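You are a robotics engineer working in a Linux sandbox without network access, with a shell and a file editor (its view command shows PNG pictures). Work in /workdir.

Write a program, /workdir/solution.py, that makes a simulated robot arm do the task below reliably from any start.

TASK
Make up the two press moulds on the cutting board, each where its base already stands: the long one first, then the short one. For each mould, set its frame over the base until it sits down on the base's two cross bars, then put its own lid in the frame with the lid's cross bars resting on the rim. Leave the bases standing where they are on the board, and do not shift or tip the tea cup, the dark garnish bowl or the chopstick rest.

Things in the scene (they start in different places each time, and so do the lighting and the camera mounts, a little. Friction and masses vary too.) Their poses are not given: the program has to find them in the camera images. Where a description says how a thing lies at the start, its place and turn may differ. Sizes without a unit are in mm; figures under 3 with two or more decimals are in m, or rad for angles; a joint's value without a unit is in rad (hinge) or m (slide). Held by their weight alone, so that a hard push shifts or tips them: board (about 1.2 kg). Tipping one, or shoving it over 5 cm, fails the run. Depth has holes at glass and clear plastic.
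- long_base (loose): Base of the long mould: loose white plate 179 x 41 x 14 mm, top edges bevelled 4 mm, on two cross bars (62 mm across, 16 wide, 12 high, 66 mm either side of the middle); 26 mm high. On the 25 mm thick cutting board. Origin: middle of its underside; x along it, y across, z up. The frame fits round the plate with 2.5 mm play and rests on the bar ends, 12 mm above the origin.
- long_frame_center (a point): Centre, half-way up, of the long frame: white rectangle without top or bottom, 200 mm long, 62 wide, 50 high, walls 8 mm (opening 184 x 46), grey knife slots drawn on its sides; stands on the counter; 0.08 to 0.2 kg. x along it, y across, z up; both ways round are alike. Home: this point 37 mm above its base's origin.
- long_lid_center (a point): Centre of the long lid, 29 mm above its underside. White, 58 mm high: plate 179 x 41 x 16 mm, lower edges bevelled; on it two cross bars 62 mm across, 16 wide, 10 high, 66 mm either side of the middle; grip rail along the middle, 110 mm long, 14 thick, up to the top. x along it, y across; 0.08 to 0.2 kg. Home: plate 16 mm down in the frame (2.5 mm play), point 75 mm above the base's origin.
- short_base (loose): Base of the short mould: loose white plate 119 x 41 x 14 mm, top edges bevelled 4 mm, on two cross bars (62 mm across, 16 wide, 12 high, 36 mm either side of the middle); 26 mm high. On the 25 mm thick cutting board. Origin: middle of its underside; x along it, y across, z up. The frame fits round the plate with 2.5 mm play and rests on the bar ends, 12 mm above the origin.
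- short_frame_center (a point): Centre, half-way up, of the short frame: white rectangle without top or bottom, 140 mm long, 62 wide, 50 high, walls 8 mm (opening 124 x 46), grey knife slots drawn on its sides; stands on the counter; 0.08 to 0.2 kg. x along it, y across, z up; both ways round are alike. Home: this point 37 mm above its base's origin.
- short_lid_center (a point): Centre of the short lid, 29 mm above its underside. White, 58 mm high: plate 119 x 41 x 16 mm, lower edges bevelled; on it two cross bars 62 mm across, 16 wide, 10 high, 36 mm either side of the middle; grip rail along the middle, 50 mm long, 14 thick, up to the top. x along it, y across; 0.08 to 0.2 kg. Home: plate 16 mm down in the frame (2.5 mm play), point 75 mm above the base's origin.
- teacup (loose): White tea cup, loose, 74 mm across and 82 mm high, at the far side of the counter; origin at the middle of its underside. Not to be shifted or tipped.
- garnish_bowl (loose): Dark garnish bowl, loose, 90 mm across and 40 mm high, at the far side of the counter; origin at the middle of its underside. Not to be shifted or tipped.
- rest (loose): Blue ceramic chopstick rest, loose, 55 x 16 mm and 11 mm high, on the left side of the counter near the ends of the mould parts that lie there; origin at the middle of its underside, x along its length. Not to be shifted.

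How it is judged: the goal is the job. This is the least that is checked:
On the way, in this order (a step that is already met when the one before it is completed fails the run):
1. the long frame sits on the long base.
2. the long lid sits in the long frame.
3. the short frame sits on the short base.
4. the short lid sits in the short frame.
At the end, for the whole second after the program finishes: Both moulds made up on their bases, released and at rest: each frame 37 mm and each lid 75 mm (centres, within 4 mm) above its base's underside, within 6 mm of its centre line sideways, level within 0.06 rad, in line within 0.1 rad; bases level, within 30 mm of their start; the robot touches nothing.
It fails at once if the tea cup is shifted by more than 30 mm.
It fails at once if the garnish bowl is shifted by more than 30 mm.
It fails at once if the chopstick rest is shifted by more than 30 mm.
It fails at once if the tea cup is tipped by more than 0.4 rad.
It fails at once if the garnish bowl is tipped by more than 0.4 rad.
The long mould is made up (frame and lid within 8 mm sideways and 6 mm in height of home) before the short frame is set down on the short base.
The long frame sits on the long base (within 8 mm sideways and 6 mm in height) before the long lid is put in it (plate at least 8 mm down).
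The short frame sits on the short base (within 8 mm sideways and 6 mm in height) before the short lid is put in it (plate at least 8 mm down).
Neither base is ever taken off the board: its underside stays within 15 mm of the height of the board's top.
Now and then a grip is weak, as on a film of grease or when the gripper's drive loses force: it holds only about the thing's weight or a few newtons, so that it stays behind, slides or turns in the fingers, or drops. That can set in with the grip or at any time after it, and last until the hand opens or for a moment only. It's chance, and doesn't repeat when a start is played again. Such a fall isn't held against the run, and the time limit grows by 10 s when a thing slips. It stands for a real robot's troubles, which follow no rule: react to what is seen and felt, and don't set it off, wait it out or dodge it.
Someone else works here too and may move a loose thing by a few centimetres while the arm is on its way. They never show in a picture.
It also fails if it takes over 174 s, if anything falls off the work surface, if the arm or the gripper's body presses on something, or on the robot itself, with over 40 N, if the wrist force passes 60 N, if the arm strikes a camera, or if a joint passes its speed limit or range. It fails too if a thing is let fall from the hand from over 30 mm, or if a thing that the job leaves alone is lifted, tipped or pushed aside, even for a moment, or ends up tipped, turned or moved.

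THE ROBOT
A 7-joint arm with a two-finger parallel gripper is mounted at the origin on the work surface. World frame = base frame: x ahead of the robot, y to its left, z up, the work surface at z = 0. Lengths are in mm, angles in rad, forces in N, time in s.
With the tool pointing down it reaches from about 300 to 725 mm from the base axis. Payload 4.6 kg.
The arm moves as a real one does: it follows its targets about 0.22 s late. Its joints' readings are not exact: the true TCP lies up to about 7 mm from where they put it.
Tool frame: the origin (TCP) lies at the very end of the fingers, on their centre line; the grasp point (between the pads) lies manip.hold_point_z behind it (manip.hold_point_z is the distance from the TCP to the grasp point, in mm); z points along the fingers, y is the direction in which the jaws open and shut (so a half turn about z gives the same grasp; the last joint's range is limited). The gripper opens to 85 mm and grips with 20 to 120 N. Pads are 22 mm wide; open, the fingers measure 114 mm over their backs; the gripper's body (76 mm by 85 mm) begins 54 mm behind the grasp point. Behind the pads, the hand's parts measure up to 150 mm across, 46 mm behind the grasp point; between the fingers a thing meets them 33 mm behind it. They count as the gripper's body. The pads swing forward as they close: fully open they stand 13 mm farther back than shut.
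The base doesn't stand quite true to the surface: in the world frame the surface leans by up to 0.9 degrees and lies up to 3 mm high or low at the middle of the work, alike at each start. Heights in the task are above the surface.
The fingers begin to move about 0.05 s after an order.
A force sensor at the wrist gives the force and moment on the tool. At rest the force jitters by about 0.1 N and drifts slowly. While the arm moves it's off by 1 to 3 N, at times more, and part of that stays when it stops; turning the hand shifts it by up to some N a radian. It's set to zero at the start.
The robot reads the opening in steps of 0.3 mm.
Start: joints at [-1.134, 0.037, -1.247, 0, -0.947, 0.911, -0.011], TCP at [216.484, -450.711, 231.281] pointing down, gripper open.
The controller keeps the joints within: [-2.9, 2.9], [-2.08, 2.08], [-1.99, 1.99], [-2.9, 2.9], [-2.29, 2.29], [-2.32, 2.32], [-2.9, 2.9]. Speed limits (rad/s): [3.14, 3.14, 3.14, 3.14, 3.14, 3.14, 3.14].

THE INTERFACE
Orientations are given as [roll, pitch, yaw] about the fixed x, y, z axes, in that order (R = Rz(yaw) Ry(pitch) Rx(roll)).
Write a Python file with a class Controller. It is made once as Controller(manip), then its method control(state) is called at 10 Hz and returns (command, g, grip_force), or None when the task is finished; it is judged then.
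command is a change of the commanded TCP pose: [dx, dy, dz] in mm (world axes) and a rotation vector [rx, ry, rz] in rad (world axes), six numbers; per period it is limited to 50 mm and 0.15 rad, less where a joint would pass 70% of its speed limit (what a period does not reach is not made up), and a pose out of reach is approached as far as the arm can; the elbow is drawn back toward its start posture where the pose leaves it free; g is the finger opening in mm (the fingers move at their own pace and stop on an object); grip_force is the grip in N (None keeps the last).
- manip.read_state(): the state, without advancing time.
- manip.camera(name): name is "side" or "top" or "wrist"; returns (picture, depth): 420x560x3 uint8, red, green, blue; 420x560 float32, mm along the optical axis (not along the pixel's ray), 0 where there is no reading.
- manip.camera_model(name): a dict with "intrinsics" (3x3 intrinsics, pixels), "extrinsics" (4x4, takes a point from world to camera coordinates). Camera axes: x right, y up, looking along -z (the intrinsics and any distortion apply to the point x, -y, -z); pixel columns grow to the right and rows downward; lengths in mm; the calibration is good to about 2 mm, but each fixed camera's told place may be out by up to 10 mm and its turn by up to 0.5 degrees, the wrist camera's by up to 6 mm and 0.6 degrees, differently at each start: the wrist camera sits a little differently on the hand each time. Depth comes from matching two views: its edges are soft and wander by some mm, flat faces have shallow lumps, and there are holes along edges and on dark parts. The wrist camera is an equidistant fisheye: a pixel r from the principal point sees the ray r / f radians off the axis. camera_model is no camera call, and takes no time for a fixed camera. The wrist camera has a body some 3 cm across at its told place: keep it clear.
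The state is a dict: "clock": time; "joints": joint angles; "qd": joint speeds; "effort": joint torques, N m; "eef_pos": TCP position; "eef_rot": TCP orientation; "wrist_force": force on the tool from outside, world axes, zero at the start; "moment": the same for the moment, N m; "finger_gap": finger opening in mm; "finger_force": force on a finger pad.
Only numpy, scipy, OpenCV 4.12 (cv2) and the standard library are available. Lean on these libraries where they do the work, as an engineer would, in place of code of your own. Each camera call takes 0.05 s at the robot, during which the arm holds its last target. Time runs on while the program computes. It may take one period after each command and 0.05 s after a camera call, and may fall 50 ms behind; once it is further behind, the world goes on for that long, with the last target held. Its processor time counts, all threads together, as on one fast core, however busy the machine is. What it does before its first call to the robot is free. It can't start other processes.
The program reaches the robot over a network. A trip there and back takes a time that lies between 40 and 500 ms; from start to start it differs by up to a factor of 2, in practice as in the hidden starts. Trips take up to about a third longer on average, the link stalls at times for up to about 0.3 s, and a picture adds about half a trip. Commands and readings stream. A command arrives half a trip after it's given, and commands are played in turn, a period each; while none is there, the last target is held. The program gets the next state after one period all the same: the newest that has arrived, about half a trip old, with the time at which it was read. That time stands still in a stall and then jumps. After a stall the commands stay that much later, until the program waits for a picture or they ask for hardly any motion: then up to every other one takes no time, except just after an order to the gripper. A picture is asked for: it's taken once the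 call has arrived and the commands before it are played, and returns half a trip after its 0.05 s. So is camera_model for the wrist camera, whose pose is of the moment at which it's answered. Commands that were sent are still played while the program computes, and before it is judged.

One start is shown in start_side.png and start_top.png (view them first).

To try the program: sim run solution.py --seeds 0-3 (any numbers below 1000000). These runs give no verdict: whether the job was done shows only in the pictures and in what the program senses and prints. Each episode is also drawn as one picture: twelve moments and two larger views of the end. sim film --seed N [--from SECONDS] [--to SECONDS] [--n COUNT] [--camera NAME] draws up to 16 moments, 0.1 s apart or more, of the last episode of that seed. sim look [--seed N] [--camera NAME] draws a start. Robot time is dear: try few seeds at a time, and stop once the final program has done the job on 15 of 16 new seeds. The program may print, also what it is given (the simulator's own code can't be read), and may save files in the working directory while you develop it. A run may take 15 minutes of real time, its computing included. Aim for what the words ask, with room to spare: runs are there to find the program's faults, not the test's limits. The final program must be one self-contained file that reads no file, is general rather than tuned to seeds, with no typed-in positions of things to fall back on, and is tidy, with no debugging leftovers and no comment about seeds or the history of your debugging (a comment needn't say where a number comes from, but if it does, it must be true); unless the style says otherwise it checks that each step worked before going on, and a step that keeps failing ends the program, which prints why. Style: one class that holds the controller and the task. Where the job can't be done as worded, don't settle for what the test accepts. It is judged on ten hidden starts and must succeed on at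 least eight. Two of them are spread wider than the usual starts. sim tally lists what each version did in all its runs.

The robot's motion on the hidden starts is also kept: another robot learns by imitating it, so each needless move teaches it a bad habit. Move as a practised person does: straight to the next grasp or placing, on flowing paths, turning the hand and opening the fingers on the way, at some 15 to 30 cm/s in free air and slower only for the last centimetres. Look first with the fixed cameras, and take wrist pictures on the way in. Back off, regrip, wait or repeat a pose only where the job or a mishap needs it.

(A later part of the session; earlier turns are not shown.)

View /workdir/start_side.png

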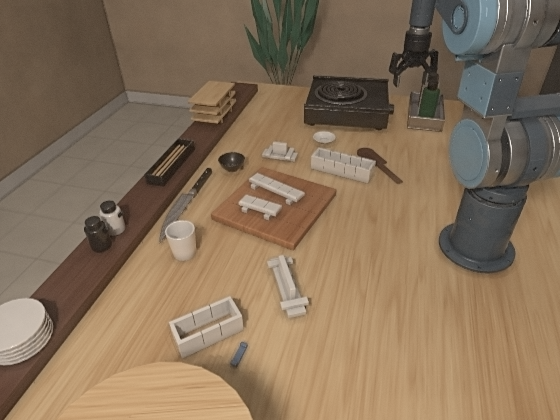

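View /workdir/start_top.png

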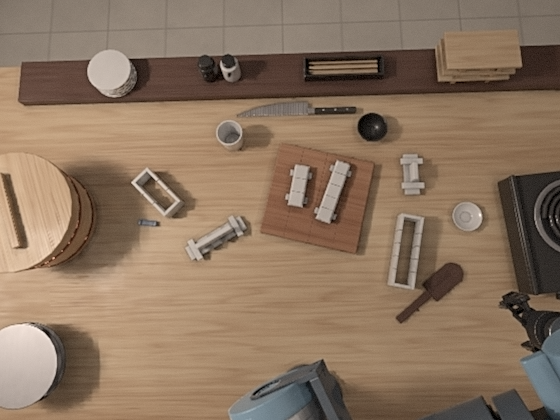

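```bash
cd /workdir; cat > solution.py <<'E'
"""Makes up two press moulds: frame over base, then lid in frame, the long mould first.

The top camera maps the counter.  A wrist picture just above each grasp and each placing gives the
exact poses; at a placing it shows the held part and its seat together, so that the errors of the
arm and of the camera mount cancel.  Lengths are in mm and poses are 4x4 matrices.  A part's origin
is the middle of its underside, with x along it and z up.
"""
from itertools import product
from types import SimpleNamespace

import cv2
import numpy as np
from scipy.spatial import cKDTree
from scipy.spatial.transform import Rotation

PERIOD = 0.1
TRAVEL_SPEED, RISE_SPEED, APPROACH_SPEED, SEAT_SPEED = 280.0, 200.0, 110.0, 30.0   # mm/s
TURN_SPEED = 1.2            # rad/s
WRIST_RANGE = 2.3           # largest turn of the hand from the arm's plane, rad
MIN_RADIUS = 340.0          # paths bow outward to stay this far from the robot's axis
GRIP_FORCE = 22.0           # low, so that a jammed part slides in the fingers before forces grow
BUMP_FORCE = 10.0
BOARD_HEIGHT = 25.0
LOW_THINGS = 33.0           # the fingertips pass above anything lower than this
PICK_HOVER, PLACE_HOVER = 40.0, 30.0
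RELEASE_GAP = 0.7           # a part is let go this far above its seat
ATTEMPTS = 5
PAD_HALF_WIDTH, OPEN_PAD_HEEL = 11.0, -51.5    # tool x of a pad's side, tool z of its back end
MOULDS = {"long": (179.0, 66.0, 110.0), "short": (119.0, 36.0, 50.0)}   # plate, bar place, rail


def pose(xyz=(0, 0, 0), rotvec=(0, 0, 0)):
    result = np.eye(4)
    result[:3, :3] = Rotation.from_rotvec(np.array(rotvec, float)).as_matrix()
    result[:3, 3] = xyz
    return result


def apply(transform, points):
    return points @ transform[:3, :3].T + transform[:3, 3]


def turn_between(start, goal):
    """Rotation vector, in world axes, that takes one pose's orientation to the other's."""
    return Rotation.from_matrix(goal[:3, :3] @ start[:3, :3].T).as_rotvec()


def yaw_of(transform):
    return np.arctan2(transform[1, 0], transform[0, 0])


def tilt_of(transform):
    return np.arccos(min(1.0, abs(transform[2, 2])))


def wrap(angle):
    return (angle + np.pi) % (2 * np.pi) - np.pi


def ramp(seconds, ease=5):
    """Progress from 0 to 1, period by period: steady speed with a soft start and stop."""
    speed = np.convolve(np.ones(max(1, int(np.ceil(seconds / PERIOD)))), np.hanning(ease + 2)[1:-1])
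    return np.cumsum(speed) / speed.sum()


def delayed(progress, delay, length):
    return np.concatenate([np.zeros(delay), progress, np.ones(length)])[:length]


inv = np.linalg.inv
HALF_TURN = pose(rotvec=(0, 0, np.pi))
HAND_DOWN = pose(rotvec=(np.pi, 0, 0))


class Controller:
    def __init__(self, manip):
        cv2.setNumThreads(1)
        self.manip = manip
        self.parts = {f"{size} {kind}": self.make_part(size, kind)
                      for kind in ("frame", "base", "lid") for size in MOULDS}
        self.state = manip.read_state()
        self.target = self.tool_pose()
        self.opening = 85.0
        self.held = None
        self.lenses = {}
        self.mount = None
        self.clutter = np.zeros((0, 3))
        self.map_errors = []
        self.steps = self.task()

    def control(self, state):
        self.state = state
        try:
            goal = next(self.steps)
        except StopIteration:
            return None
        except RuntimeError as reason:
            print(f"Giving up: {reason}")
            return None
        command = np.concatenate([goal[:3, 3] - self.target[:3, 3], turn_between(self.target, goal)])
        self.target = goal
        return command, self.opening, GRIP_FORCE

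    # ------------------------------------------------------------------ the task

    def task(self):
        self.map_counter()
        self.calibrate_wrist_camera()
        for size in MOULDS:
            base, frame, lid = (self.parts[f"{size} {kind}"] for kind in ("base", "frame", "lid"))
            yield from self.assemble(frame, base)
            yield from self.assemble(lid, frame)
        yield from self.glide(pose((0, 0, 70)) @ self.target, RISE_SPEED)
        yield from self.hold(3)
        print("Both moulds are made up.")

    def assemble(self, part, seat):
        for _ in range(ATTEMPTS):
            trouble = yield from self.pick(part, seat)
            if not trouble and self.held:
                trouble = yield from self.place(part, seat)
            if not trouble:
                return
            print(f"{self.state['clock']:.1f} s, {part.name}: {trouble}")
        raise RuntimeError(f"the {part.name} is not on the {seat.name} after {ATTEMPTS} attempts")

    def pick(self, part, seat):
        """Takes hold of the part, unless it already sits on its seat.  Returns what went wrong."""
        if part.astray:
            yield from self.search(part, seat)
            if self.is_seated(part, seat):
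                return None
        grasp = self.choose_grasp(part, seat, self.obstacles(part))
        for _ in range(3):
            hover = part.pose @ grasp.tool @ pose((0, 0, grasp.tool[2, 3] - part.height - PICK_HOVER))
            yield from self.travel(hover, grasp.opening)
            view = yield from self.look()
            if not self.locate(view, part):
                part.astray = True
                return "not seen where it was expected"
            grasp = self.choose_grasp(part, seat, self.surroundings(view, part))
            goal = part.pose @ grasp.tool
            offset = inv(goal) @ self.target
            if (np.hypot(*offset[:2, 3]) < 45 and np.linalg.norm(turn_between(self.target, goal)) < 0.4
                    and abs(grasp.opening - self.opening) < 12):
                break
        else:
            return "the hand could not be lined up with it"
        self.opening = grasp.opening
        trouble = yield from self.descend(goal, part.height - grasp.tool[2, 3] + 8, APPROACH_SPEED)
        if not trouble:
            trouble = yield from self.close(grasp.width)
        if trouble:
            yield from self.release(grasp.opening)
            yield from self.glide(self.target @ pose((0, 0, -50)), APPROACH_SPEED)
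            part.astray = True
            return trouble
        self.held = SimpleNamespace(part=part, grasp=grasp, pose=inv(grasp.tool), origin=part.pose)
        return None

    def place(self, part, seat):
        """Puts the held part on its seat and checks it there.  Returns what went wrong."""
        held = self.held
        sink = seat.height - part.home[2, 3]
        for _ in range(4):
            goal = self.seating_pose(part, seat)
            trouble = yield from self.travel(pose((0, 0, sink + PLACE_HOVER)) @ goal)
            if trouble:
                return trouble
            view = yield from self.look()
            if self.grip_lost():
                return self.note_drop()
            if not self.locate_in_hand(view):
                yield from self.put_back()
                return "it has turned too far in the fingers"
            if not self.locate(view, seat):
                yield from self.search(seat)
                continue
            goal = self.seating_pose(part, seat)
            offset = inv(goal) @ self.target
            if np.hypot(*offset[:2, 3]) > 25 or np.linalg.norm(turn_between(self.target, goal)) > 0.2:
                continue
            trouble = yield from self.descend(goal, sink + 6, SEAT_SPEED)
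            if not self.held:
                return trouble
            if not trouble:
                break
            print(f"{self.state['clock']:.1f} s, {part.name}: {trouble}")
            yield from self.glide(pose((0, 0, sink + PLACE_HOVER)) @ goal, APPROACH_SPEED)
        else:
            yield from self.put_back()
            return f"it does not go onto the {seat.name}"
        part.pose = self.target @ held.pose
        yield from self.release(held.grasp.release)
        view = self.wrist_view()
        if self.track(view, part) and self.track(view, seat) and self.is_seated(part, seat):
            return None
        part.astray = True
        return f"it is not seen to sit on the {seat.name}"

    def put_back(self):
        """Sets the held part down where it was picked up, to be grasped afresh."""
        held, part = self.held, self.held.part
        goal = held.origin @ held.grasp.tool
        lowest = apply(goal @ held.pose, part.points)[:, 2].min()
        goal = pose((0, 0, apply(held.origin, part.points)[:, 2].min() - lowest + 2)) @ goal
        if not (yield from self.travel(pose((0, 0, 60)) @ goal)):
            yield from self.descend(goal, 40, SEAT_SPEED)
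        if self.held:
            part.pose, part.astray = held.origin, True
            yield from self.release(held.grasp.opening)

    def search(self, part, seat=None):
        """Looks for a part that is not where it should be, from ever higher above that place."""
        for height in (110, 190, 280):
            spot = part.pose[:3, 3]
            ground = self.ground_height(spot, part)
            above = pose((spot[0], spot[1], ground + height), (0, 0, yaw_of(self.target))) @ HAND_DOWN
            if (yield from self.travel(above, None if self.held else 80.0)):
                return
            view = yield from self.look()
            if seat:
                self.track(view, seat)
            if self.locate(view, part, reach=height, swing=np.pi / 2) or self.locate_tumbled(view, part):
                part.astray = False
                return
        raise RuntimeError(f"the {part.name} cannot be found")

    @staticmethod
    def is_seated(part, seat):
        error = inv(seat.pose @ part.home) @ part.pose
        return (np.all(np.abs(error[:3, 3]) < (5.5, 5.5, 3.0)) and tilt_of(error) < 0.045
                and abs(error[1, 0]) < 0.08)

    # ------------------------------------------------------------------ grasps and clearance

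    def choose_grasp(self, part, seat, nearby):
        """The first of the part's grasps that leaves the hand room both here and at the seat."""
        if part.name.endswith("frame") and part.pose[2, 2] < 0:
            part.pose = part.pose @ pose((0, 0, part.height)) @ HAND_DOWN
        if part.pose[2, 2] < 0.55:
            raise RuntimeError(f"the {part.name} has fallen over and cannot be grasped from above")
        around_seat = self.obstacles(part, seat)
        options = []
        for rank, grasp in enumerate(part.grasps):
            for flip, seat_flip in product((np.eye(4), HALF_TURN), repeat=2):
                tool = grasp.tool @ flip
                start, end = part.pose @ tool, seat.pose @ part.home @ seat_flip @ tool
                bends = [self.wrist_bend(p) for p in (self.target, start, end)]
                room = min(self.hand_room(start, grasp.opening, nearby),
                           self.hand_room(end, grasp.release, around_seat))
                cost = (np.abs(np.diff(bends)).sum() + 0.3 * np.abs(bends[1:]).sum() + 4 * rank
                        + 5 * max(0.0, 7 - room) + 100 * (np.abs(bends[1:]).max() > WRIST_RANGE))
                options.append((cost, SimpleNamespace(**{**vars(grasp), "tool": tool, "end": end})))
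        return min(options, key=lambda option: option[0])[1]

    def seating_pose(self, part, seat):
        """The tool pose that puts the held part home, the way round that was planned."""
        home = seat.pose @ part.home @ pose((0, 0, RELEASE_GAP))
        return min((home @ flip @ inv(self.held.pose) for flip in (np.eye(4), HALF_TURN)),
                   key=lambda goal: np.linalg.norm(turn_between(self.held.grasp.end, goal)))

    @staticmethod
    def wrist_bend(tool):
        return wrap(yaw_of(tool) - np.arctan2(tool[1, 3], tool[0, 3]))

    @staticmethod
    def hand_boxes(opening):
        """Fingers, linkage, body and camera as (centre x, half x, half y, height above the TCP)."""
        return [(0, 13, opening / 2 + 15, 0), (0, 20, opening / 2 + 24, 45),
                (0, 20, 64 + opening / 8, 60), (0, 43, 43, 70), (70, 25, 35, 120)]

    def hand_room(self, tool, opening, points):
        """Distance from the hand, and the way it comes in, to the nearest of the points."""
        x, y, z = apply(inv(tool), points[points[:, 2] > LOW_THINGS]).T
        gaps = [np.linalg.norm(np.maximum([abs(x - cx) - hx, abs(y) - hy, z + up], 0), axis=0)
                for cx, hx, hy, up in self.hand_boxes(opening)]
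        return np.min(gaps, initial=50.0)

    def obstacles(self, *leave_out):
        """Points on everything that is known to stand on the counter."""
        names = {part.name for part in leave_out}
        return np.vstack([self.clutter] + [apply(part.pose, part.points[::5])
                                           for part in self.parts.values() if part.name not in names])

    def surroundings(self, view, part):
        """Points that a wrist picture shows around a part, without the part and the hand."""
        points = view.points[::3, ::3][view.solid[::3, ::3]]
        local = apply(inv(part.pose), points)
        own = np.all(np.abs(local - (0, 0, part.height / 2)) < part.half + 5, axis=1)
        return points[~own & (apply(inv(view.tool), points)[:, 2] > 5)]

    def ground_height(self, spot, part):
        points = self.obstacles(part)
        return points[np.linalg.norm(points[:, :2] - spot[:2], axis=1) < 60, 2].max(initial=0.0)

    def safe_height(self, tool, opening, points):
        """Lowest TCP height at which the hand and its load pass over the points with a margin."""
        x, y, _ = apply(inv(pose(tool[:3, 3], (0, 0, yaw_of(tool))) @ HAND_DOWN), points).T
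        boxes = [(cx, 0, hx, hy, up - 18) for cx, hx, hy, up in self.hand_boxes(opening)]
        if self.held:
            load = apply(self.held.pose, self.held.part.points)
            low, high = load.min(0), load.max(0)
            boxes.append((*(low + high)[:2] / 2, *(high - low)[:2] / 2, -high[2] - 25))
        return max(points[(abs(x - cx) < hx + 18) & (abs(y - cy) < hy + 18), 2].max(initial=5.0) - up
                   for cx, cy, hx, hy, up in boxes)

    # ------------------------------------------------------------------ motion

    def tool_pose(self):
        return pose(self.state["eef_pos"], Rotation.from_euler("xyz", self.state["eef_rot"]).as_rotvec())

    def hold(self, periods):
        for _ in range(periods):
            yield self.target

    def glide(self, goal, speed):
        start = self.target
        shift, turn = goal[:3, 3] - start[:3, 3], turn_between(start, goal)
        for s in ramp(max(np.linalg.norm(shift) / speed, np.linalg.norm(turn) / TURN_SPEED)):
            yield self.displaced(start, s * shift, s * turn)

    @staticmethod
    def displaced(start, shift, turn):
        result = pose(rotvec=turn) @ start
        result[:3, 3] = start[:3, 3] + shift
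        return result

    def track_across(self, goal):
        """The level part of a move to the goal: a pose for each period, at the present height."""
        start = self.target
        shift = (goal[:3, 3] - start[:3, 3]) * (1, 1, 0)
        bearings = [np.arctan2(p[1, 3], p[0, 3]) for p in (start, goal)]
        spin = self.wrist_bend(goal) - self.wrist_bend(start) + bearings[1] - bearings[0]
        lean = turn_between(start, pose(rotvec=(0, 0, -spin)) @ goal)
        middle = (start[:3, 3] + shift / 2) * (1, 1, 0)
        radius = np.linalg.norm(middle)
        bow = middle / radius * np.clip(MIN_RADIUS - radius, 0, np.linalg.norm(shift) / 4)
        seconds = max(np.linalg.norm(shift) / TRAVEL_SPEED, np.hypot(spin, np.linalg.norm(lean)) / TURN_SPEED)
        track = []
        for s in ramp(seconds):
            step = pose(rotvec=(0, 0, s * spin)) @ pose(rotvec=s * lean) @ start
            step[:3, 3] = start[:3, 3] + s * shift + 4 * s * (1 - s) * bow
            track.append(step)
        return track

    def travel(self, goal, opening=None):
        """One flowing move up, across and down, no higher than the things on the way demand."""
        start, track = self.target, self.track_across(goal)
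        points = self.obstacles(self.held.part) if self.held else self.obstacles()
        width = self.held.grasp.width if self.held else max(self.opening, opening or 0)
        probes = np.array([[0, 0, 0], [100, 0, 0], [-100, 0, 0]])

        def apart(a, b):
            return np.linalg.norm((apply(a, probes) - apply(b, probes))[:, :2], axis=1).max()

        floor = np.array([self.safe_height(p, width, points) if apart(p, start) > 2 and apart(p, goal) > 10
                          else -np.inf for p in track])
        z0, z1 = start[2, 3], goal[2, 3]
        top = max(z0, z1, floor.max() + 2)
        rise = ramp((top - z0) / RISE_SPEED)
        wait = next(w for w in range(len(rise) + 1)
                    if np.all(z0 + (top - z0) * delayed(rise, 0, w + len(track))[w:] >= floor - 6))
        fall = ramp((top - z1) / APPROACH_SPEED) if top > z1 + 1 else np.ones(1)
        arrival = max(wait + len(track), len(rise))
        for delay in range(max(0, arrival - len(fall)), arrival + 1):
            length = max(arrival, delay + len(fall))
            heights = z0 + (top - z0) * delayed(rise, 0, length) + (z1 - top) * delayed(fall, delay, length)
            if np.all(heights[wait:wait + len(track)] >= floor - 7):
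                break
        track = [start] * wait + track + [track[-1]] * length
        for index, (step, height) in enumerate(zip(track, heights)):
            if self.grip_lost():
                trouble = self.note_drop()
                yield from self.brake(velocity if index else np.zeros(3))
                return trouble
            if opening and index >= wait + 3:
                self.opening = opening
            step = pose((0, 0, height - z0)) @ step
            velocity = step[:3, 3] - self.target[:3, 3]
            yield step
        return None

    def brake(self, velocity):
        for share in (0.7, 0.4, 0.15):
            yield pose(share * velocity) @ self.target

    def descend(self, goal, straight, speed):
        """Comes in along the goal's axis: lined up `straight` mm before it, then at `speed`."""
        start, axis = self.target, goal[:3, 2]
        shift, turn = goal[:3, 3] - start[:3, 3], turn_between(start, goal)
        depth = shift @ axis
        aside = shift - depth * axis
        line_up = ramp(max(np.linalg.norm(aside) / APPROACH_SPEED, 2 * np.linalg.norm(turn) / TURN_SPEED), 3)
        straight = min(straight, depth - 1)
        lead = max((depth - straight) / APPROACH_SPEED, (len(line_up) - 2) * PERIOD)
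        times = np.cumsum([0, lead, straight / speed])
        advance = np.interp(np.arange(0, times[-1] + PERIOD, PERIOD), times, [0, depth - straight, depth])
        advance = np.convolve(np.diff(advance), [0.25, 0.5, 0.25]).cumsum()
        rest_force = self.state["wrist_force"]
        advance = np.concatenate([advance, [depth] * 2])
        for along, s in zip(advance, delayed(line_up, 0, len(advance))):
            if self.grip_lost():
                return self.note_drop()
            if (rest_force - self.state["wrist_force"]) @ axis > BUMP_FORCE:
                yield pose(-3 * axis) @ self.tool_pose()
                return "an unexpected contact stopped the hand"
            yield self.displaced(start, s * aside + along * axis, s * turn)
        return None

    def close(self, width):
        self.opening = 0.0
        for _ in range(25):
            last_gap = self.state["finger_gap"]
            yield self.target
            gap = self.state["finger_gap"]
            if abs(gap - width) < 3.5 and abs(gap - last_gap) < 0.7:
                return None
            if gap < width - 4:
                break
        return f"the fingers stopped at {gap:.0f} mm instead of {width:.0f}"

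    def release(self, opening):
        self.held, self.opening = None, opening
        yield from self.hold(4)

    def grip_lost(self):
        return self.held is not None and self.state["finger_gap"] < self.held.grasp.width - 4

    def note_drop(self):
        held, self.held = self.held, None
        last = self.tool_pose() @ held.pose
        held.part.pose = pose((*last[:2, 3], 0), (0, 0, yaw_of(last)))
        held.part.astray = True
        self.opening = held.grasp.opening
        return "it slipped out of the fingers"

    # ------------------------------------------------------------------ part models

    @classmethod
    def make_part(cls, size, kind):
        """Shape, level faces (height, boxes seen from above), grasps and home of one part."""
        plate, bar, rail = MOULDS[size]
        a = plate / 2

        def grasp(x, y, z, width, opening, release):
            return SimpleNamespace(tool=pose((x, y, z)) @ HAND_DOWN, width=width, opening=opening,
                                   release=release)

        def bars(low, high):
            return [(x - 8, x + 8, -31, 31, low, high) for x in (-bar, bar)]

        if kind == "base":
            boxes = [(-a, a, -20.5, 20.5, 12, 22), (4 - a, a - 4, -16.5, 16.5, 22, 26)] + bars(0, 12)
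            home, grasps = None, []
        elif kind == "frame":
            b = a + 10.5
            boxes = [(-b, b, 23, 31, 0, 50), (-b, b, -31, -23, 0, 50),
                     (b - 8, b, -23, 23, 0, 50), (-b, 8 - b, -23, 23, 0, 50)]
            home = pose((0, 0, 12))
            grasps = [grasp(0, 0, 26, 62, 80, 73)] + [grasp(0, y, 31, 8, 28, 20) for y in (27, -27)]
        else:
            boxes = [(-a, a, -20.5, 20.5, 4, 16), (-rail / 2, rail / 2, -7, 7, 16, 58)] + bars(16, 26)
            boxes.append((4 - a, a - 4, -16.5, 16.5, 0, 4))
            home = pose((0, 0, 34))
            grasps = [grasp(x, 0, 33, 14, 40, 30) for x in (0, 12, -12)]
        boxes = np.array(boxes, float).reshape(-1, 3, 2)
        points, normals, edges = cls.sample_boxes(boxes)
        height = boxes[:, 2, 1].max()
        return SimpleNamespace(name=f"{size} {kind}", boxes=boxes, points=points, normals=normals, edges=edges,
                               tree=cKDTree(points), height=height, home=home, grasps=grasps,
                               half=np.array([boxes[:, 0].max(), 31, height / 2]),
                               rest=BOARD_HEIGHT if kind == "base" else 0.0,
                               pose=None, sighted=False, astray=False)

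    @staticmethod
    def sample_boxes(boxes):
        """Points and normals on the outside of a union of boxes, and points on its sharp edges."""
        def outside(points):
            within = (points[:, None] > boxes[:, :, 0] - 0.01) & (points[:, None] < boxes[:, :, 1] + 0.01)
            return ~within.all(2).any(1)

        def spread(low, high, step):
            count = max(1, round((high - low) / step))
            return low + (np.arange(count) + 0.5) * (high - low) / count

        def grid(ticks):
            return np.stack(np.meshgrid(*ticks), -1).reshape(-1, 3)

        faces, edges = [], []
        sides = [(axis, end, np.eye(3)[axis] * (2 * end - 1)) for axis in range(3) for end in (0, 1)]
        for box in boxes:
            for axis, end, normal in sides:
                ticks = [box[k, [end]] if k == axis else spread(*box[k], 6) for k in range(3)]
                points = grid(ticks)
                faces += [(p, normal) for p in points[outside(points + normal)]]
                for axis2, end2, normal2 in sides:
                    if axis2 > axis:
                        ticks = [spread(*box[k], 3) for k in range(3)]
                        ticks[axis], ticks[axis2] = box[axis, [end]], box[axis2, [end2]]
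                        points = grid(ticks)
                        sharp = outside(points + normal - normal2) & outside(points - normal + normal2)
                        edges += [(p, normal, normal2) for p in points[sharp]]
        faces = np.random.default_rng(0).permutation(np.array(faces))
        return faces[:, 0], faces[:, 1], np.array(edges)

    # ------------------------------------------------------------------ pictures

    def lens(self, name, intrinsics):
        """Intrinsics and, for each pixel, the point at unit depth (x right, y down, z ahead)."""
        rows, columns = np.mgrid[:420, :560]
        plane = (np.stack([columns, rows], -1) - intrinsics[:2, 2]) / np.diag(intrinsics)[:2]
        if name == "wrist":
            angle = np.linalg.norm(plane, axis=-1, keepdims=True) + 1e-9
            plane = plane * np.tan(angle) / angle
        return SimpleNamespace(focal=np.diag(intrinsics)[:2], centre=intrinsics[:2, 2], fisheye=name == "wrist",
                               rays=np.dstack([plane, np.ones((420, 560))]).astype(np.float32))

    def camera_pose(self, name):
        model = self.manip.camera_model(name)
        self.lenses[name] = self.lens(name, model["intrinsics"])
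        return inv(model["extrinsics"]) @ HAND_DOWN

    def make_view(self, name, picture, depth, camera):
        """A picture with its small depth holes filled, its points and its trustworthy pixels."""
        valid = (depth > 0).astype(np.float32)
        weight = cv2.blur(valid, (5, 5))
        depth = np.where(depth > 0, depth, cv2.blur(depth, (5, 5)) / np.maximum(weight, 1e-3) * (weight > 0.3))
        depth = depth.astype(np.float32)
        lens = self.lenses[name]
        step = cv2.morphologyEx(depth, cv2.MORPH_GRADIENT, np.ones((3, 3), np.uint8))
        points = cv2.transform(lens.rays * depth[..., None], camera[:3])
        return SimpleNamespace(picture=picture, depth=depth, lens=lens, camera=camera, points=points,
                               solid=(depth > 0) & (step < 0.025 * depth), floor=np.eye(4), tool=None)

    def look(self):
        yield from self.hold(2)
        return self.wrist_view()

    def wrist_view(self):
        picture, depth = self.manip.camera("wrist")
        self.state = self.manip.read_state()
        tool = self.tool_pose()
        view = self.make_view("wrist", picture, depth, tool @ self.mount)
        view.tool = tool
        view.floor = self.fit_floor(view.points[::6, ::6][view.solid[::6, ::6]], (12, 6, 3, 1.5))
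        return view

    @staticmethod
    def fit_floor(points, gates):
        """Pose of the counter's surface, from the points on it and on the board."""
        design = np.column_stack([points[:, :2], np.ones(len(points))]).astype(float)
        plane = np.zeros(3)
        for gate in gates:
            height = points[:, 2] - design @ plane
            level = np.where((height > BOARD_HEIGHT / 2) & (gate <= 12), BOARD_HEIGHT, 0.0)
            near = np.abs(height - level) < gate
            if near.sum() > 100:
                plane = np.linalg.lstsq(design[near], (points[:, 2] - level)[near], rcond=None)[0]
        return pose((0, 0, plane[2]), (plane[1], -plane[0], 0))

    @staticmethod
    def project(view, points):
        """Pixels and depths at which world points appear."""
        local = apply(inv(view.camera), points)
        depth = np.maximum(local[..., 2], 1.0)
        plane = local[..., :2] / depth[..., None]
        if view.lens.fisheye:
            radius = np.hypot(plane[..., :1], plane[..., 1:]) + 1e-9
            plane = plane * (np.arctan(radius) / radius)
        return plane * view.lens.focal + view.lens.centre, depth

    @staticmethod
    def sample(image, pixels, interpolation=cv2.INTER_NEAREST):
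        grid = np.ascontiguousarray(pixels, np.float32).reshape(len(pixels), -1, 2)
        return cv2.remap(image, grid, None, interpolation).reshape(pixels.shape[:-1] + image.shape[2:])

    def evidence(self, view, points, tolerance):
        """For each point: 1 if a surface is seen there, -1 if the camera sees through it, else 0."""
        pixels, depth = self.project(view, points)
        seen = self.sample(view.depth, pixels)
        return np.where((seen == 0) | (seen < depth - tolerance), 0, np.where(seen > depth + tolerance, -1, 1))

    def calibrate_wrist_camera(self):
        """Finds the camera's true place on the hand from the open finger pads that it sees."""
        camera = self.camera_pose("wrist")
        self.mount = inv(self.tool_pose()) @ camera
        view = self.make_view("wrist", *self.manip.camera("wrist"), self.mount)
        points = view.points[view.solid]
        half_gap = self.state["finger_gap"] / 2
        estimates = []
        for side in (1, -1):
            x, y, z = points.T * np.array([[1], [side], [1]])
            pad = (np.abs(y - half_gap) < 14) & (np.abs(x) < 22) & (np.abs(z + 32) < 10)
            if pad.sum() < 50:
                raise RuntimeError("the wrist camera does not show the finger pads")
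            inner = np.median(y[pad & (y < np.percentile(y[pad], 10) + 1.5)])
            flank = np.median(x[pad & (y > inner + 1.5) & (y < inner + 5)])
            face = (np.abs(y - inner) < 1) & (np.abs(x - flank + 6) < 5) & (np.abs(z - OPEN_PAD_HEEL) < 25)
            estimates.append((flank - PAD_HALF_WIDTH, side * inner, np.percentile(z[face], 3) - OPEN_PAD_HEEL))
        self.mount = pose(-np.clip(np.mean(estimates, axis=0), -8, 8)) @ self.mount

    # ------------------------------------------------------------------ finding the parts

    def map_counter(self):
        """Finds all six parts with the top camera and keeps everything else as obstacles."""
        camera = self.camera_pose("top")
        picture, depth = self.manip.camera("top")
        view = self.make_view("top", picture, depth, camera)
        x, y, z = np.moveaxis(view.points, -1, 0)
        area = (x > 150) & (x < 780) & (np.abs(y) < 560) & (view.depth > 0)
        floor = self.fit_floor(view.points[area & view.solid][::7], (30, 15, 8, 5))
        view = self.make_view("top", picture, depth, inv(floor) @ camera)
        robot = cv2.dilate((view.points[..., 2] > 190).astype(np.uint8), np.ones((11, 11), np.uint8)) > 0
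        points = view.points[area & ~robot & (view.points[..., 2] > 12)]
        found = []
        for part in self.parts.values():
            rough, _ = self.match(view, part, (470, 0), (330, 560), part.rest, np.arange(24) * np.pi / 24,
                                  cell=4.0, tolerance=9.0, taken=found)
            part.pose, score = self.match(view, part, rough[:2, 3], (8, 8), part.rest,
                                          yaw_of(rough) + np.linspace(-0.15, 0.15, 13), cell=2.0, tolerance=9.0)
            if score < 0.2:
                raise RuntimeError(f"the top camera does not show the {part.name}")
            found.append(part)
            local = apply(inv(part.pose), points)
            points = points[np.any(np.abs(local[:, :2]) > part.half[:2] + 9, axis=1) | (local[:, 2] < 4)]
        self.clutter = points[::2].astype(float)

    def match(self, view, part, centre, reach, rest, yaws, cell, tolerance, taken=()):
        """Best upright pose at a given height, by correlating the part's level faces with the depth."""
        margin = int((part.half[0] + 14) / cell)
        xs, ys = (c + cell * np.arange(-int(r / cell) - margin, int(r / cell) + margin + 1)
                  for c, r in zip(centre, reach))
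        grid = np.stack(np.meshgrid(xs, ys, [0.0], indexing="ij"), -1)[:, :, 0]
        u, v = np.meshgrid(*[cell * np.arange(-margin, margin + 1)] * 2, indexing="ij")
        tops = np.zeros(u.shape)
        for (x0, x1), (y0, y1), (_, top) in part.boxes:
            inside = (u >= x0) & (u <= x1) & (v >= y0) & (v <= y1)
            tops[inside] = np.maximum(tops[inside], top)
        levels = [top for top in np.unique(tops) if top > 0]
        faces = [(tops == top).astype(np.float32) for top in levels]
        total = sum(face.sum() for face in faces)
        around = cv2.dilate(faces[-1], np.ones((2 * round(10 / cell) + 1,) * 2, np.uint8))
        slices = [self.evidence(view, apply(view.floor, grid + (0, 0, rest + top)), tolerance) for top in levels]
        slices.append(np.maximum(slices[-1], 0))
        faces.append(-1.0 * around * (tops < part.height - 8))
        slices, faces = np.dstack(slices).astype(np.float32), np.dstack(faces).astype(np.float32)
        for other in taken:
            slices[np.all(np.abs(apply(inv(other.pose), grid)[..., :2]) < other.half[:2] + 3, axis=-1), :-1] = -1
        best = (-np.inf,)
        for yaw in yaws:
            spin = cv2.getRotationMatrix2D((margin, margin), np.degrees(yaw), 1.0)
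            scores = cv2.matchTemplate(slices, cv2.warpAffine(faces, spin, u.shape), cv2.TM_CCORR)
            _, score, _, (column, row) = cv2.minMaxLoc(scores)
            best = max(best, (score, xs[row + margin], ys[column + margin], yaw))
        score, x, y, yaw = best
        return view.floor @ pose((x, y, rest), (0, 0, yaw)), score / total

    def locate(self, view, part, reach=60.0, swing=0.6):
        """Updates a part's pose from a wrist picture, allowing for its having been moved."""
        known = inv(view.floor) @ part.pose
        if tilt_of(known) > 0.08:
            return self.track(view, part)
        rests = [known[2, 3] if part.sighted else part.rest]
        if part.astray:
            rests = [0.0, BOARD_HEIGHT] + ([] if part.home is None else [self.home_height(part)])
        for rest in rests:
            for span, turn in ((25.0, 0.12), (reach, swing)):
                yaws = yaw_of(known) + np.linspace(-turn, turn, 2 * int(turn / 0.055) + 1)
                guess, score = self.match(view, part, known[:2, 3], (span, span), rest, yaws, 2.0, 5.0)
                if score > 0.1 and self.track(view, part, guess):
                    return True
        return False

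    @staticmethod
    def home_height(part):
        return BOARD_HEIGHT + (12.0 if part.name.endswith("frame") else 46.0)

    def track(self, view, part, guess=None):
        """Refines a part's pose from a close guess, and keeps it if the picture bears it out."""
        result = self.fit(view, part, part.pose if guess is None else guess)
        if not self.is_borne_out(view, part, result):
            return False
        if not part.sighted:
            self.correct_map(result[:3, 3] - part.pose[:3, 3])
        part.pose, part.sighted = result, True
        return True

    def correct_map(self, error):
        """Shifts what only the top camera has seen by that camera's error, as the wrist sees it."""
        if np.linalg.norm(error[:2]) > 22 or self.map_errors:
            return
        self.map_errors.append(error)
        shift = pose(error * (1, 1, 0))
        self.clutter = apply(shift, self.clutter)
        for part in self.parts.values():
            if not part.sighted:
                part.pose = shift @ part.pose

    def agreement(self, view, part, poses, count=None, tolerance=2.5):
        """For each pose, how many of the part's surface points are seen, and how many seen through."""
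        poses = np.reshape(poses, (-1, 4, 4))
        points = part.points[:count] @ poses[:, :3, :3].transpose(0, 2, 1) + poses[:, None, :3, 3]
        normals = part.normals[:count] @ poses[:, :3, :3].transpose(0, 2, 1)
        sight = view.camera[:3, 3] - points
        facing = (sight * normals).sum(-1) > 0.35 * np.linalg.norm(sight, axis=-1)
        evidence = self.evidence(view, points, tolerance) * facing
        return (evidence > 0).sum(1), (evidence < 0).sum(1)

    def is_borne_out(self, view, part, candidate):
        (seen,), (missing,) = self.agreement(view, part, candidate, tolerance=4.0)
        return seen >= 12 and missing < 0.2 * seen

    def locate_in_hand(self, view):
        """Updates the held part's pose in the hand, where it may have slid or turned."""
        held = self.held
        result = self.fit(view, held.part, view.tool @ held.pose)
        if not self.is_borne_out(view, held.part, result):
            pivot = pose((0, 0, -10))
            guesses = np.array([view.tool @ pivot @ pose((x, 0, z), (0, pitch, 0)) @ inv(pivot) @ inv(held.grasp.tool)
                                for x, z, pitch in product(range(-24, 25, 6), range(-12, 19, 6),
                                                           np.linspace(-1.0, 1.0, 25))])
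            seen, missing = self.agreement(view, held.part, guesses, 300, 5.0)
            result = self.fit(view, held.part, guesses[np.argmax(seen - missing)])
            if not self.is_borne_out(view, held.part, result):
                return False
        held.pose = inv(view.tool) @ result
        return tilt_of(held.pose) < 0.5

    def locate_tumbled(self, view, part):
        return False

    def fit(self, view, part, estimate):
        """Gauss-Newton fit of a part's pose to the depth on its faces and to its outline."""
        for gate, span in ((10.0, 10), (6.0, 8), (4.0, 5), (3.0, 4), (2.0, 3), (2.0, 3)):
            pivot = apply(estimate, np.array([0, 0, part.height]))
            terms = (self.face_terms(view, part, estimate, gate), self.outline_terms(view, part, estimate, gate, span))
            points, normals, errors = (np.concatenate(column) for column in zip(*terms))
            jacobian = np.hstack([normals, np.cross(points - pivot, normals)])
            step = np.zeros(6)
            for scale in (gate, gate / 2, gate / 4):
                weights = 1 / (1 + ((errors - jacobian @ step) / scale) ** 2) ** 2
                damping = np.diag([0.05] * 3 + [150.0] * 3)
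                step = np.linalg.solve(jacobian.T * weights @ jacobian + damping, jacobian.T @ (weights * errors))
            estimate = pose(pivot + step[:3], step[3:]) @ pose(-pivot) @ estimate
        return estimate

    def face_terms(self, view, part, estimate, gate):
        """Points on visible faces, their normals, and how far out along them the surface is seen."""
        points, normals = apply(estimate, part.points), part.normals @ estimate[:3, :3].T
        pixels, depth = self.project(view, points)
        seen = self.sample(view.depth, pixels, cv2.INTER_LINEAR)
        sight = points - view.camera[:3, 3]
        slant = (sight * normals).sum(1)
        use = (self.sample(view.solid.view(np.uint8), pixels) > 0) & (np.abs(seen - depth) < 1.5 * gate)
        use &= slant < -0.35 * np.linalg.norm(sight, axis=1)
        return points[use], normals[use], ((seen / depth - 1) * slant)[use]

    def outline_terms(self, view, part, estimate, gate, span):
        """Points on the outline, its outward normals, and how far out the depth is seen to fall away."""
        points = apply(estimate, part.edges[:, 0])
        first, second = (part.edges[:, k] @ estimate[:3, :3].T for k in (1, 2))
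        sight = points - view.camera[:3, 3]
        sight /= np.linalg.norm(sight, axis=1, keepdims=True)
        slants = np.sort([(sight * first).sum(1), (sight * second).sum(1)], axis=0)
        outline = (slants[0] < -0.4) & (slants[1] > -0.03)
        points, sight, first, second = points[outline], sight[outline], first[outline], second[outline]
        normals = np.cross(sight, np.cross(first, second))
        normals *= (np.sign((normals * (first + second)).sum(1)) / np.linalg.norm(normals, axis=1))[:, None]
        pixels, depth = self.project(view, points)
        outward = self.project(view, points + normals)[0] - pixels
        scale = np.linalg.norm(outward, axis=1)
        offsets = np.arange(-span - 3, span + 4)
        line = pixels[:, None] + offsets[:, None] * (outward / scale[:, None])[:, None]
        profile = self.sample(view.depth, line, cv2.INTER_LINEAR)
        slope = profile[:, 2:] - profile[:, :-2]
        inner, outer = profile[:, :-6] - depth[:, None], profile[:, 6:] - depth[:, None]
        peaks = (slope[:, 2:-2] >= slope[:, 1:-3]) & (slope[:, 2:-2] >= slope[:, 3:-1])
        strength = slope[:, 2:-2] * (peaks & (np.abs(inner) < gate + 3) & (outer > inner + 6))
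        rows, peak = np.arange(len(points)), strength.argmax(1)
        before, at, after = (slope[rows, peak + k] for k in (1, 2, 3))
        place = peak - span + 0.5 * (after - before) / np.maximum(2 * at - before - after, 1e-3)
        use = (strength[rows, peak] > 2) & (profile > 0).all(1)
        return points[use], normals[use], (place / scale)[use]
E
cat > wrap.py <<'E'

import pickle, os, time, zlib
_Base = Controller
class _Manip:
    def __init__(s, m, log): s.m=m; s.log=log; s.hold_point_z=m.hold_point_z
    def read_state(s): return s.m.read_state()
    def camera_model(s,n):
        r=s.m.camera_model(n); s.log['models'][n]=r; return r
    def camera(s,n):
        r=s.m.camera(n); s.log['pics'].append((n,r,s.m.read_state())); return r
class Controller(_Base):
    def __init__(s,m):
        s.log=dict(models={},pics=[],ticks=[],fits=[],views=[])
        super().__init__(_Manip(m,s.log))
    def wrist_view(s):
        v=super().wrist_view(); v.idx=len(s.log['pics'])-1
        s.log['views'].append(dict(idx=v.idx,tool=v.tool,mount=s.mount,target=s.target,held=s.held and (s.held.part.name,s.held.pose),poses={k:(p.pose,p.sighted,p.astray) for k,p in s.parts.items()}))
        return v
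    def fit(s,view,part,est,*a,**k):
        r=super().fit(view,part,est,*a,**k)
        s.log['fits'].append((view.idx,part.name,est,r)); 
        se,mi=s.agreement(view,part,r,tolerance=4.0); d=inv(part.pose if not(s.held and s.held.part is part) else view.tool@s.held.pose)@r; f=inv(view.floor)@r
        if VERBOSE: print('%.1f #%d %s seen %d miss %d moved %s rot %s z %.1f tilt %.3f'%(s.state['clock'],view.idx,part.name,se[0],mi[0],np.round(d[:3,3],1),np.round(Rotation.from_matrix(d[:3,:3]).as_rotvec(),3),f[2,3],tilt_of(f)))
        return r
    def is_seated(s,part,seat):
        e=inv(seat.pose@part.home)@part.pose; r=super().is_seated(part,seat)
        print('  %.1f SEAT %s %s %s tilt %.3f yaw %.3f'%(s.state['clock'],part.name,r,np.round(e[:3,3],1),tilt_of(e),e[1,0])); return r
    def close(s,w):
        if w==8: print('  pinch grasp')
        return (yield from super().close(w))
    def save(s):
        k='%08x'%zlib.crc32(s.log['models']['top']['extrinsics'].tobytes())
        pickle.dump(s.log,open('/workdir/data/%s.pkl'%k,'wb')); print('log',k)
    def control(s,st):
        t=time.process_time()
        try: r=super().control(st)
        except Exception:
            import traceback; print(traceback.format_exc()); r=None
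        s.log['ticks'].append((st,s.target,s.opening,time.process_time()-t,s.held is not None))
        if r is None: s.save()
        elif np.linalg.norm(st['wrist_force'])>35 and not hasattr(s,'sv'): s.sv=1; s.save()
        return r
E
cat > mk.sh <<'E'
(cat solution.py; echo "VERBOSE=${1:-1}"; cat wrap.py) > dev.py
E
cat > off.py <<'E'
import pickle,sys,time,numpy as np,cv2
from solution import *
class M:
    hold_point_z=18.7
    def __init__(s,d): s.d=d
    def read_state(s): return s.d['st']
    def camera(s,n): return s.d[n]
    def camera_model(s,n): return s.d[n+'_m']
def load(f):
    d=pickle.load(open('data/%s.pkl'%f,'rb'));L=d
    if 'pics' in d:
        d=dict(st=L['ticks'][0][0],top=L['pics'][0][1],wrist=L['pics'][1][1],top_m=L['models']['top'],wrist_m=L['models']['wrist'])
    return Controller(M(d)),d,L
def draw(c,view,im,part,P,k=1,col=(0,0,255)):
    px,_=c.project(view,apply(P,part.edges[:,0]))
    for u,v in px: cv2.circle(im,(int((u+.5)*k),int((v+.5)*k)),0 if k<3 else 1,col,-1)
def getview(c,L,i):
    V=[v for v in L['views'] if v['idx']==i][0]
    c.camera_pose('wrist'); c.mount=V['mount']; c.manip.d['wrist']=L['pics'][i][1]; c.manip.d['st']=L['pics'][i][2]
    return c.wrist_view(),V
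if __name__=='__main__':
    ims=[]
    for f in sys.argv[1:]:
        c,d,L=load(f); om=c.match
        def m(*a,**k):
            r=om(*a,**k); print(a[1].name,np.round(r[0][:3,3]),round(yaw_of(r[0]),2),round(r[1],2)); return r
        c.match=m
        t=time.process_time(); c.map_counter(); print('t',time.process_time()-t,len(c.clutter)); c.calibrate_wrist_camera(); print(c.mount[:3,3])
        v=c.make_view('top',*d['top'],c.camera_pose('top'))
        im=cv2.resize(d['top'][0][...,::-1],None,fx=2,fy=2)
        for p in c.parts.values(): draw(c,v,im,p,p.pose,2)
        ims.append(im[150:700])
    cv2.imwrite('m.png',np.vstack(ims))
E
OPENBLAS_NUM_THREADS=1 python3 off.py cap0 cap1
```

View /workdir/m.png

```text
long frame [366. 372.   0.] 0.39 -0.13
long frame [368. 372.   0.] 0.34 0.31
short frame [ 470. -412.    0.] 0.92 0.1
short frame [ 468. -412.    0.] 0.97 0.31
long base [470. -36.  25.] 0.0 0.91
long base [470. -36.  25.] 0.0 0.93
short base [490.  68.  25.] 0.39 0.78
short base [488.  66.  25.] 0.44 0.88
long lid [ 626. -236.    0.] 0.13 0.56
long lid [ 624. -238.    0.] 0.16 0.59
short lid [386. -96.   0.] 3.01 0.65
short lid [386. -92.   0.] 2.94 0.61
t 1.88606322 3835
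[  73.01049355   14.21065678 -141.70986491]
long frame [362. 280.   0.] 0.0 -0.23
long frame [364. 280.   0.] -0.03 -0.24
Traceback (most recent call last):
  File "/workdir/off.py", line 28, in <module>
    t=time.process_time(); c.map_counter(); print('t',time.process_time()-t,len(c.clutter)); c.calibrate_wrist_camera(); print(c.mount[:3,3])
                           ~~~~~~~~~~~~~^^
  File "/workdir/solution.py", line 623, in map_counter
    raise RuntimeError(f"the top camera does not show the {part.name}")
RuntimeError: the top camera does not show the long frame
```

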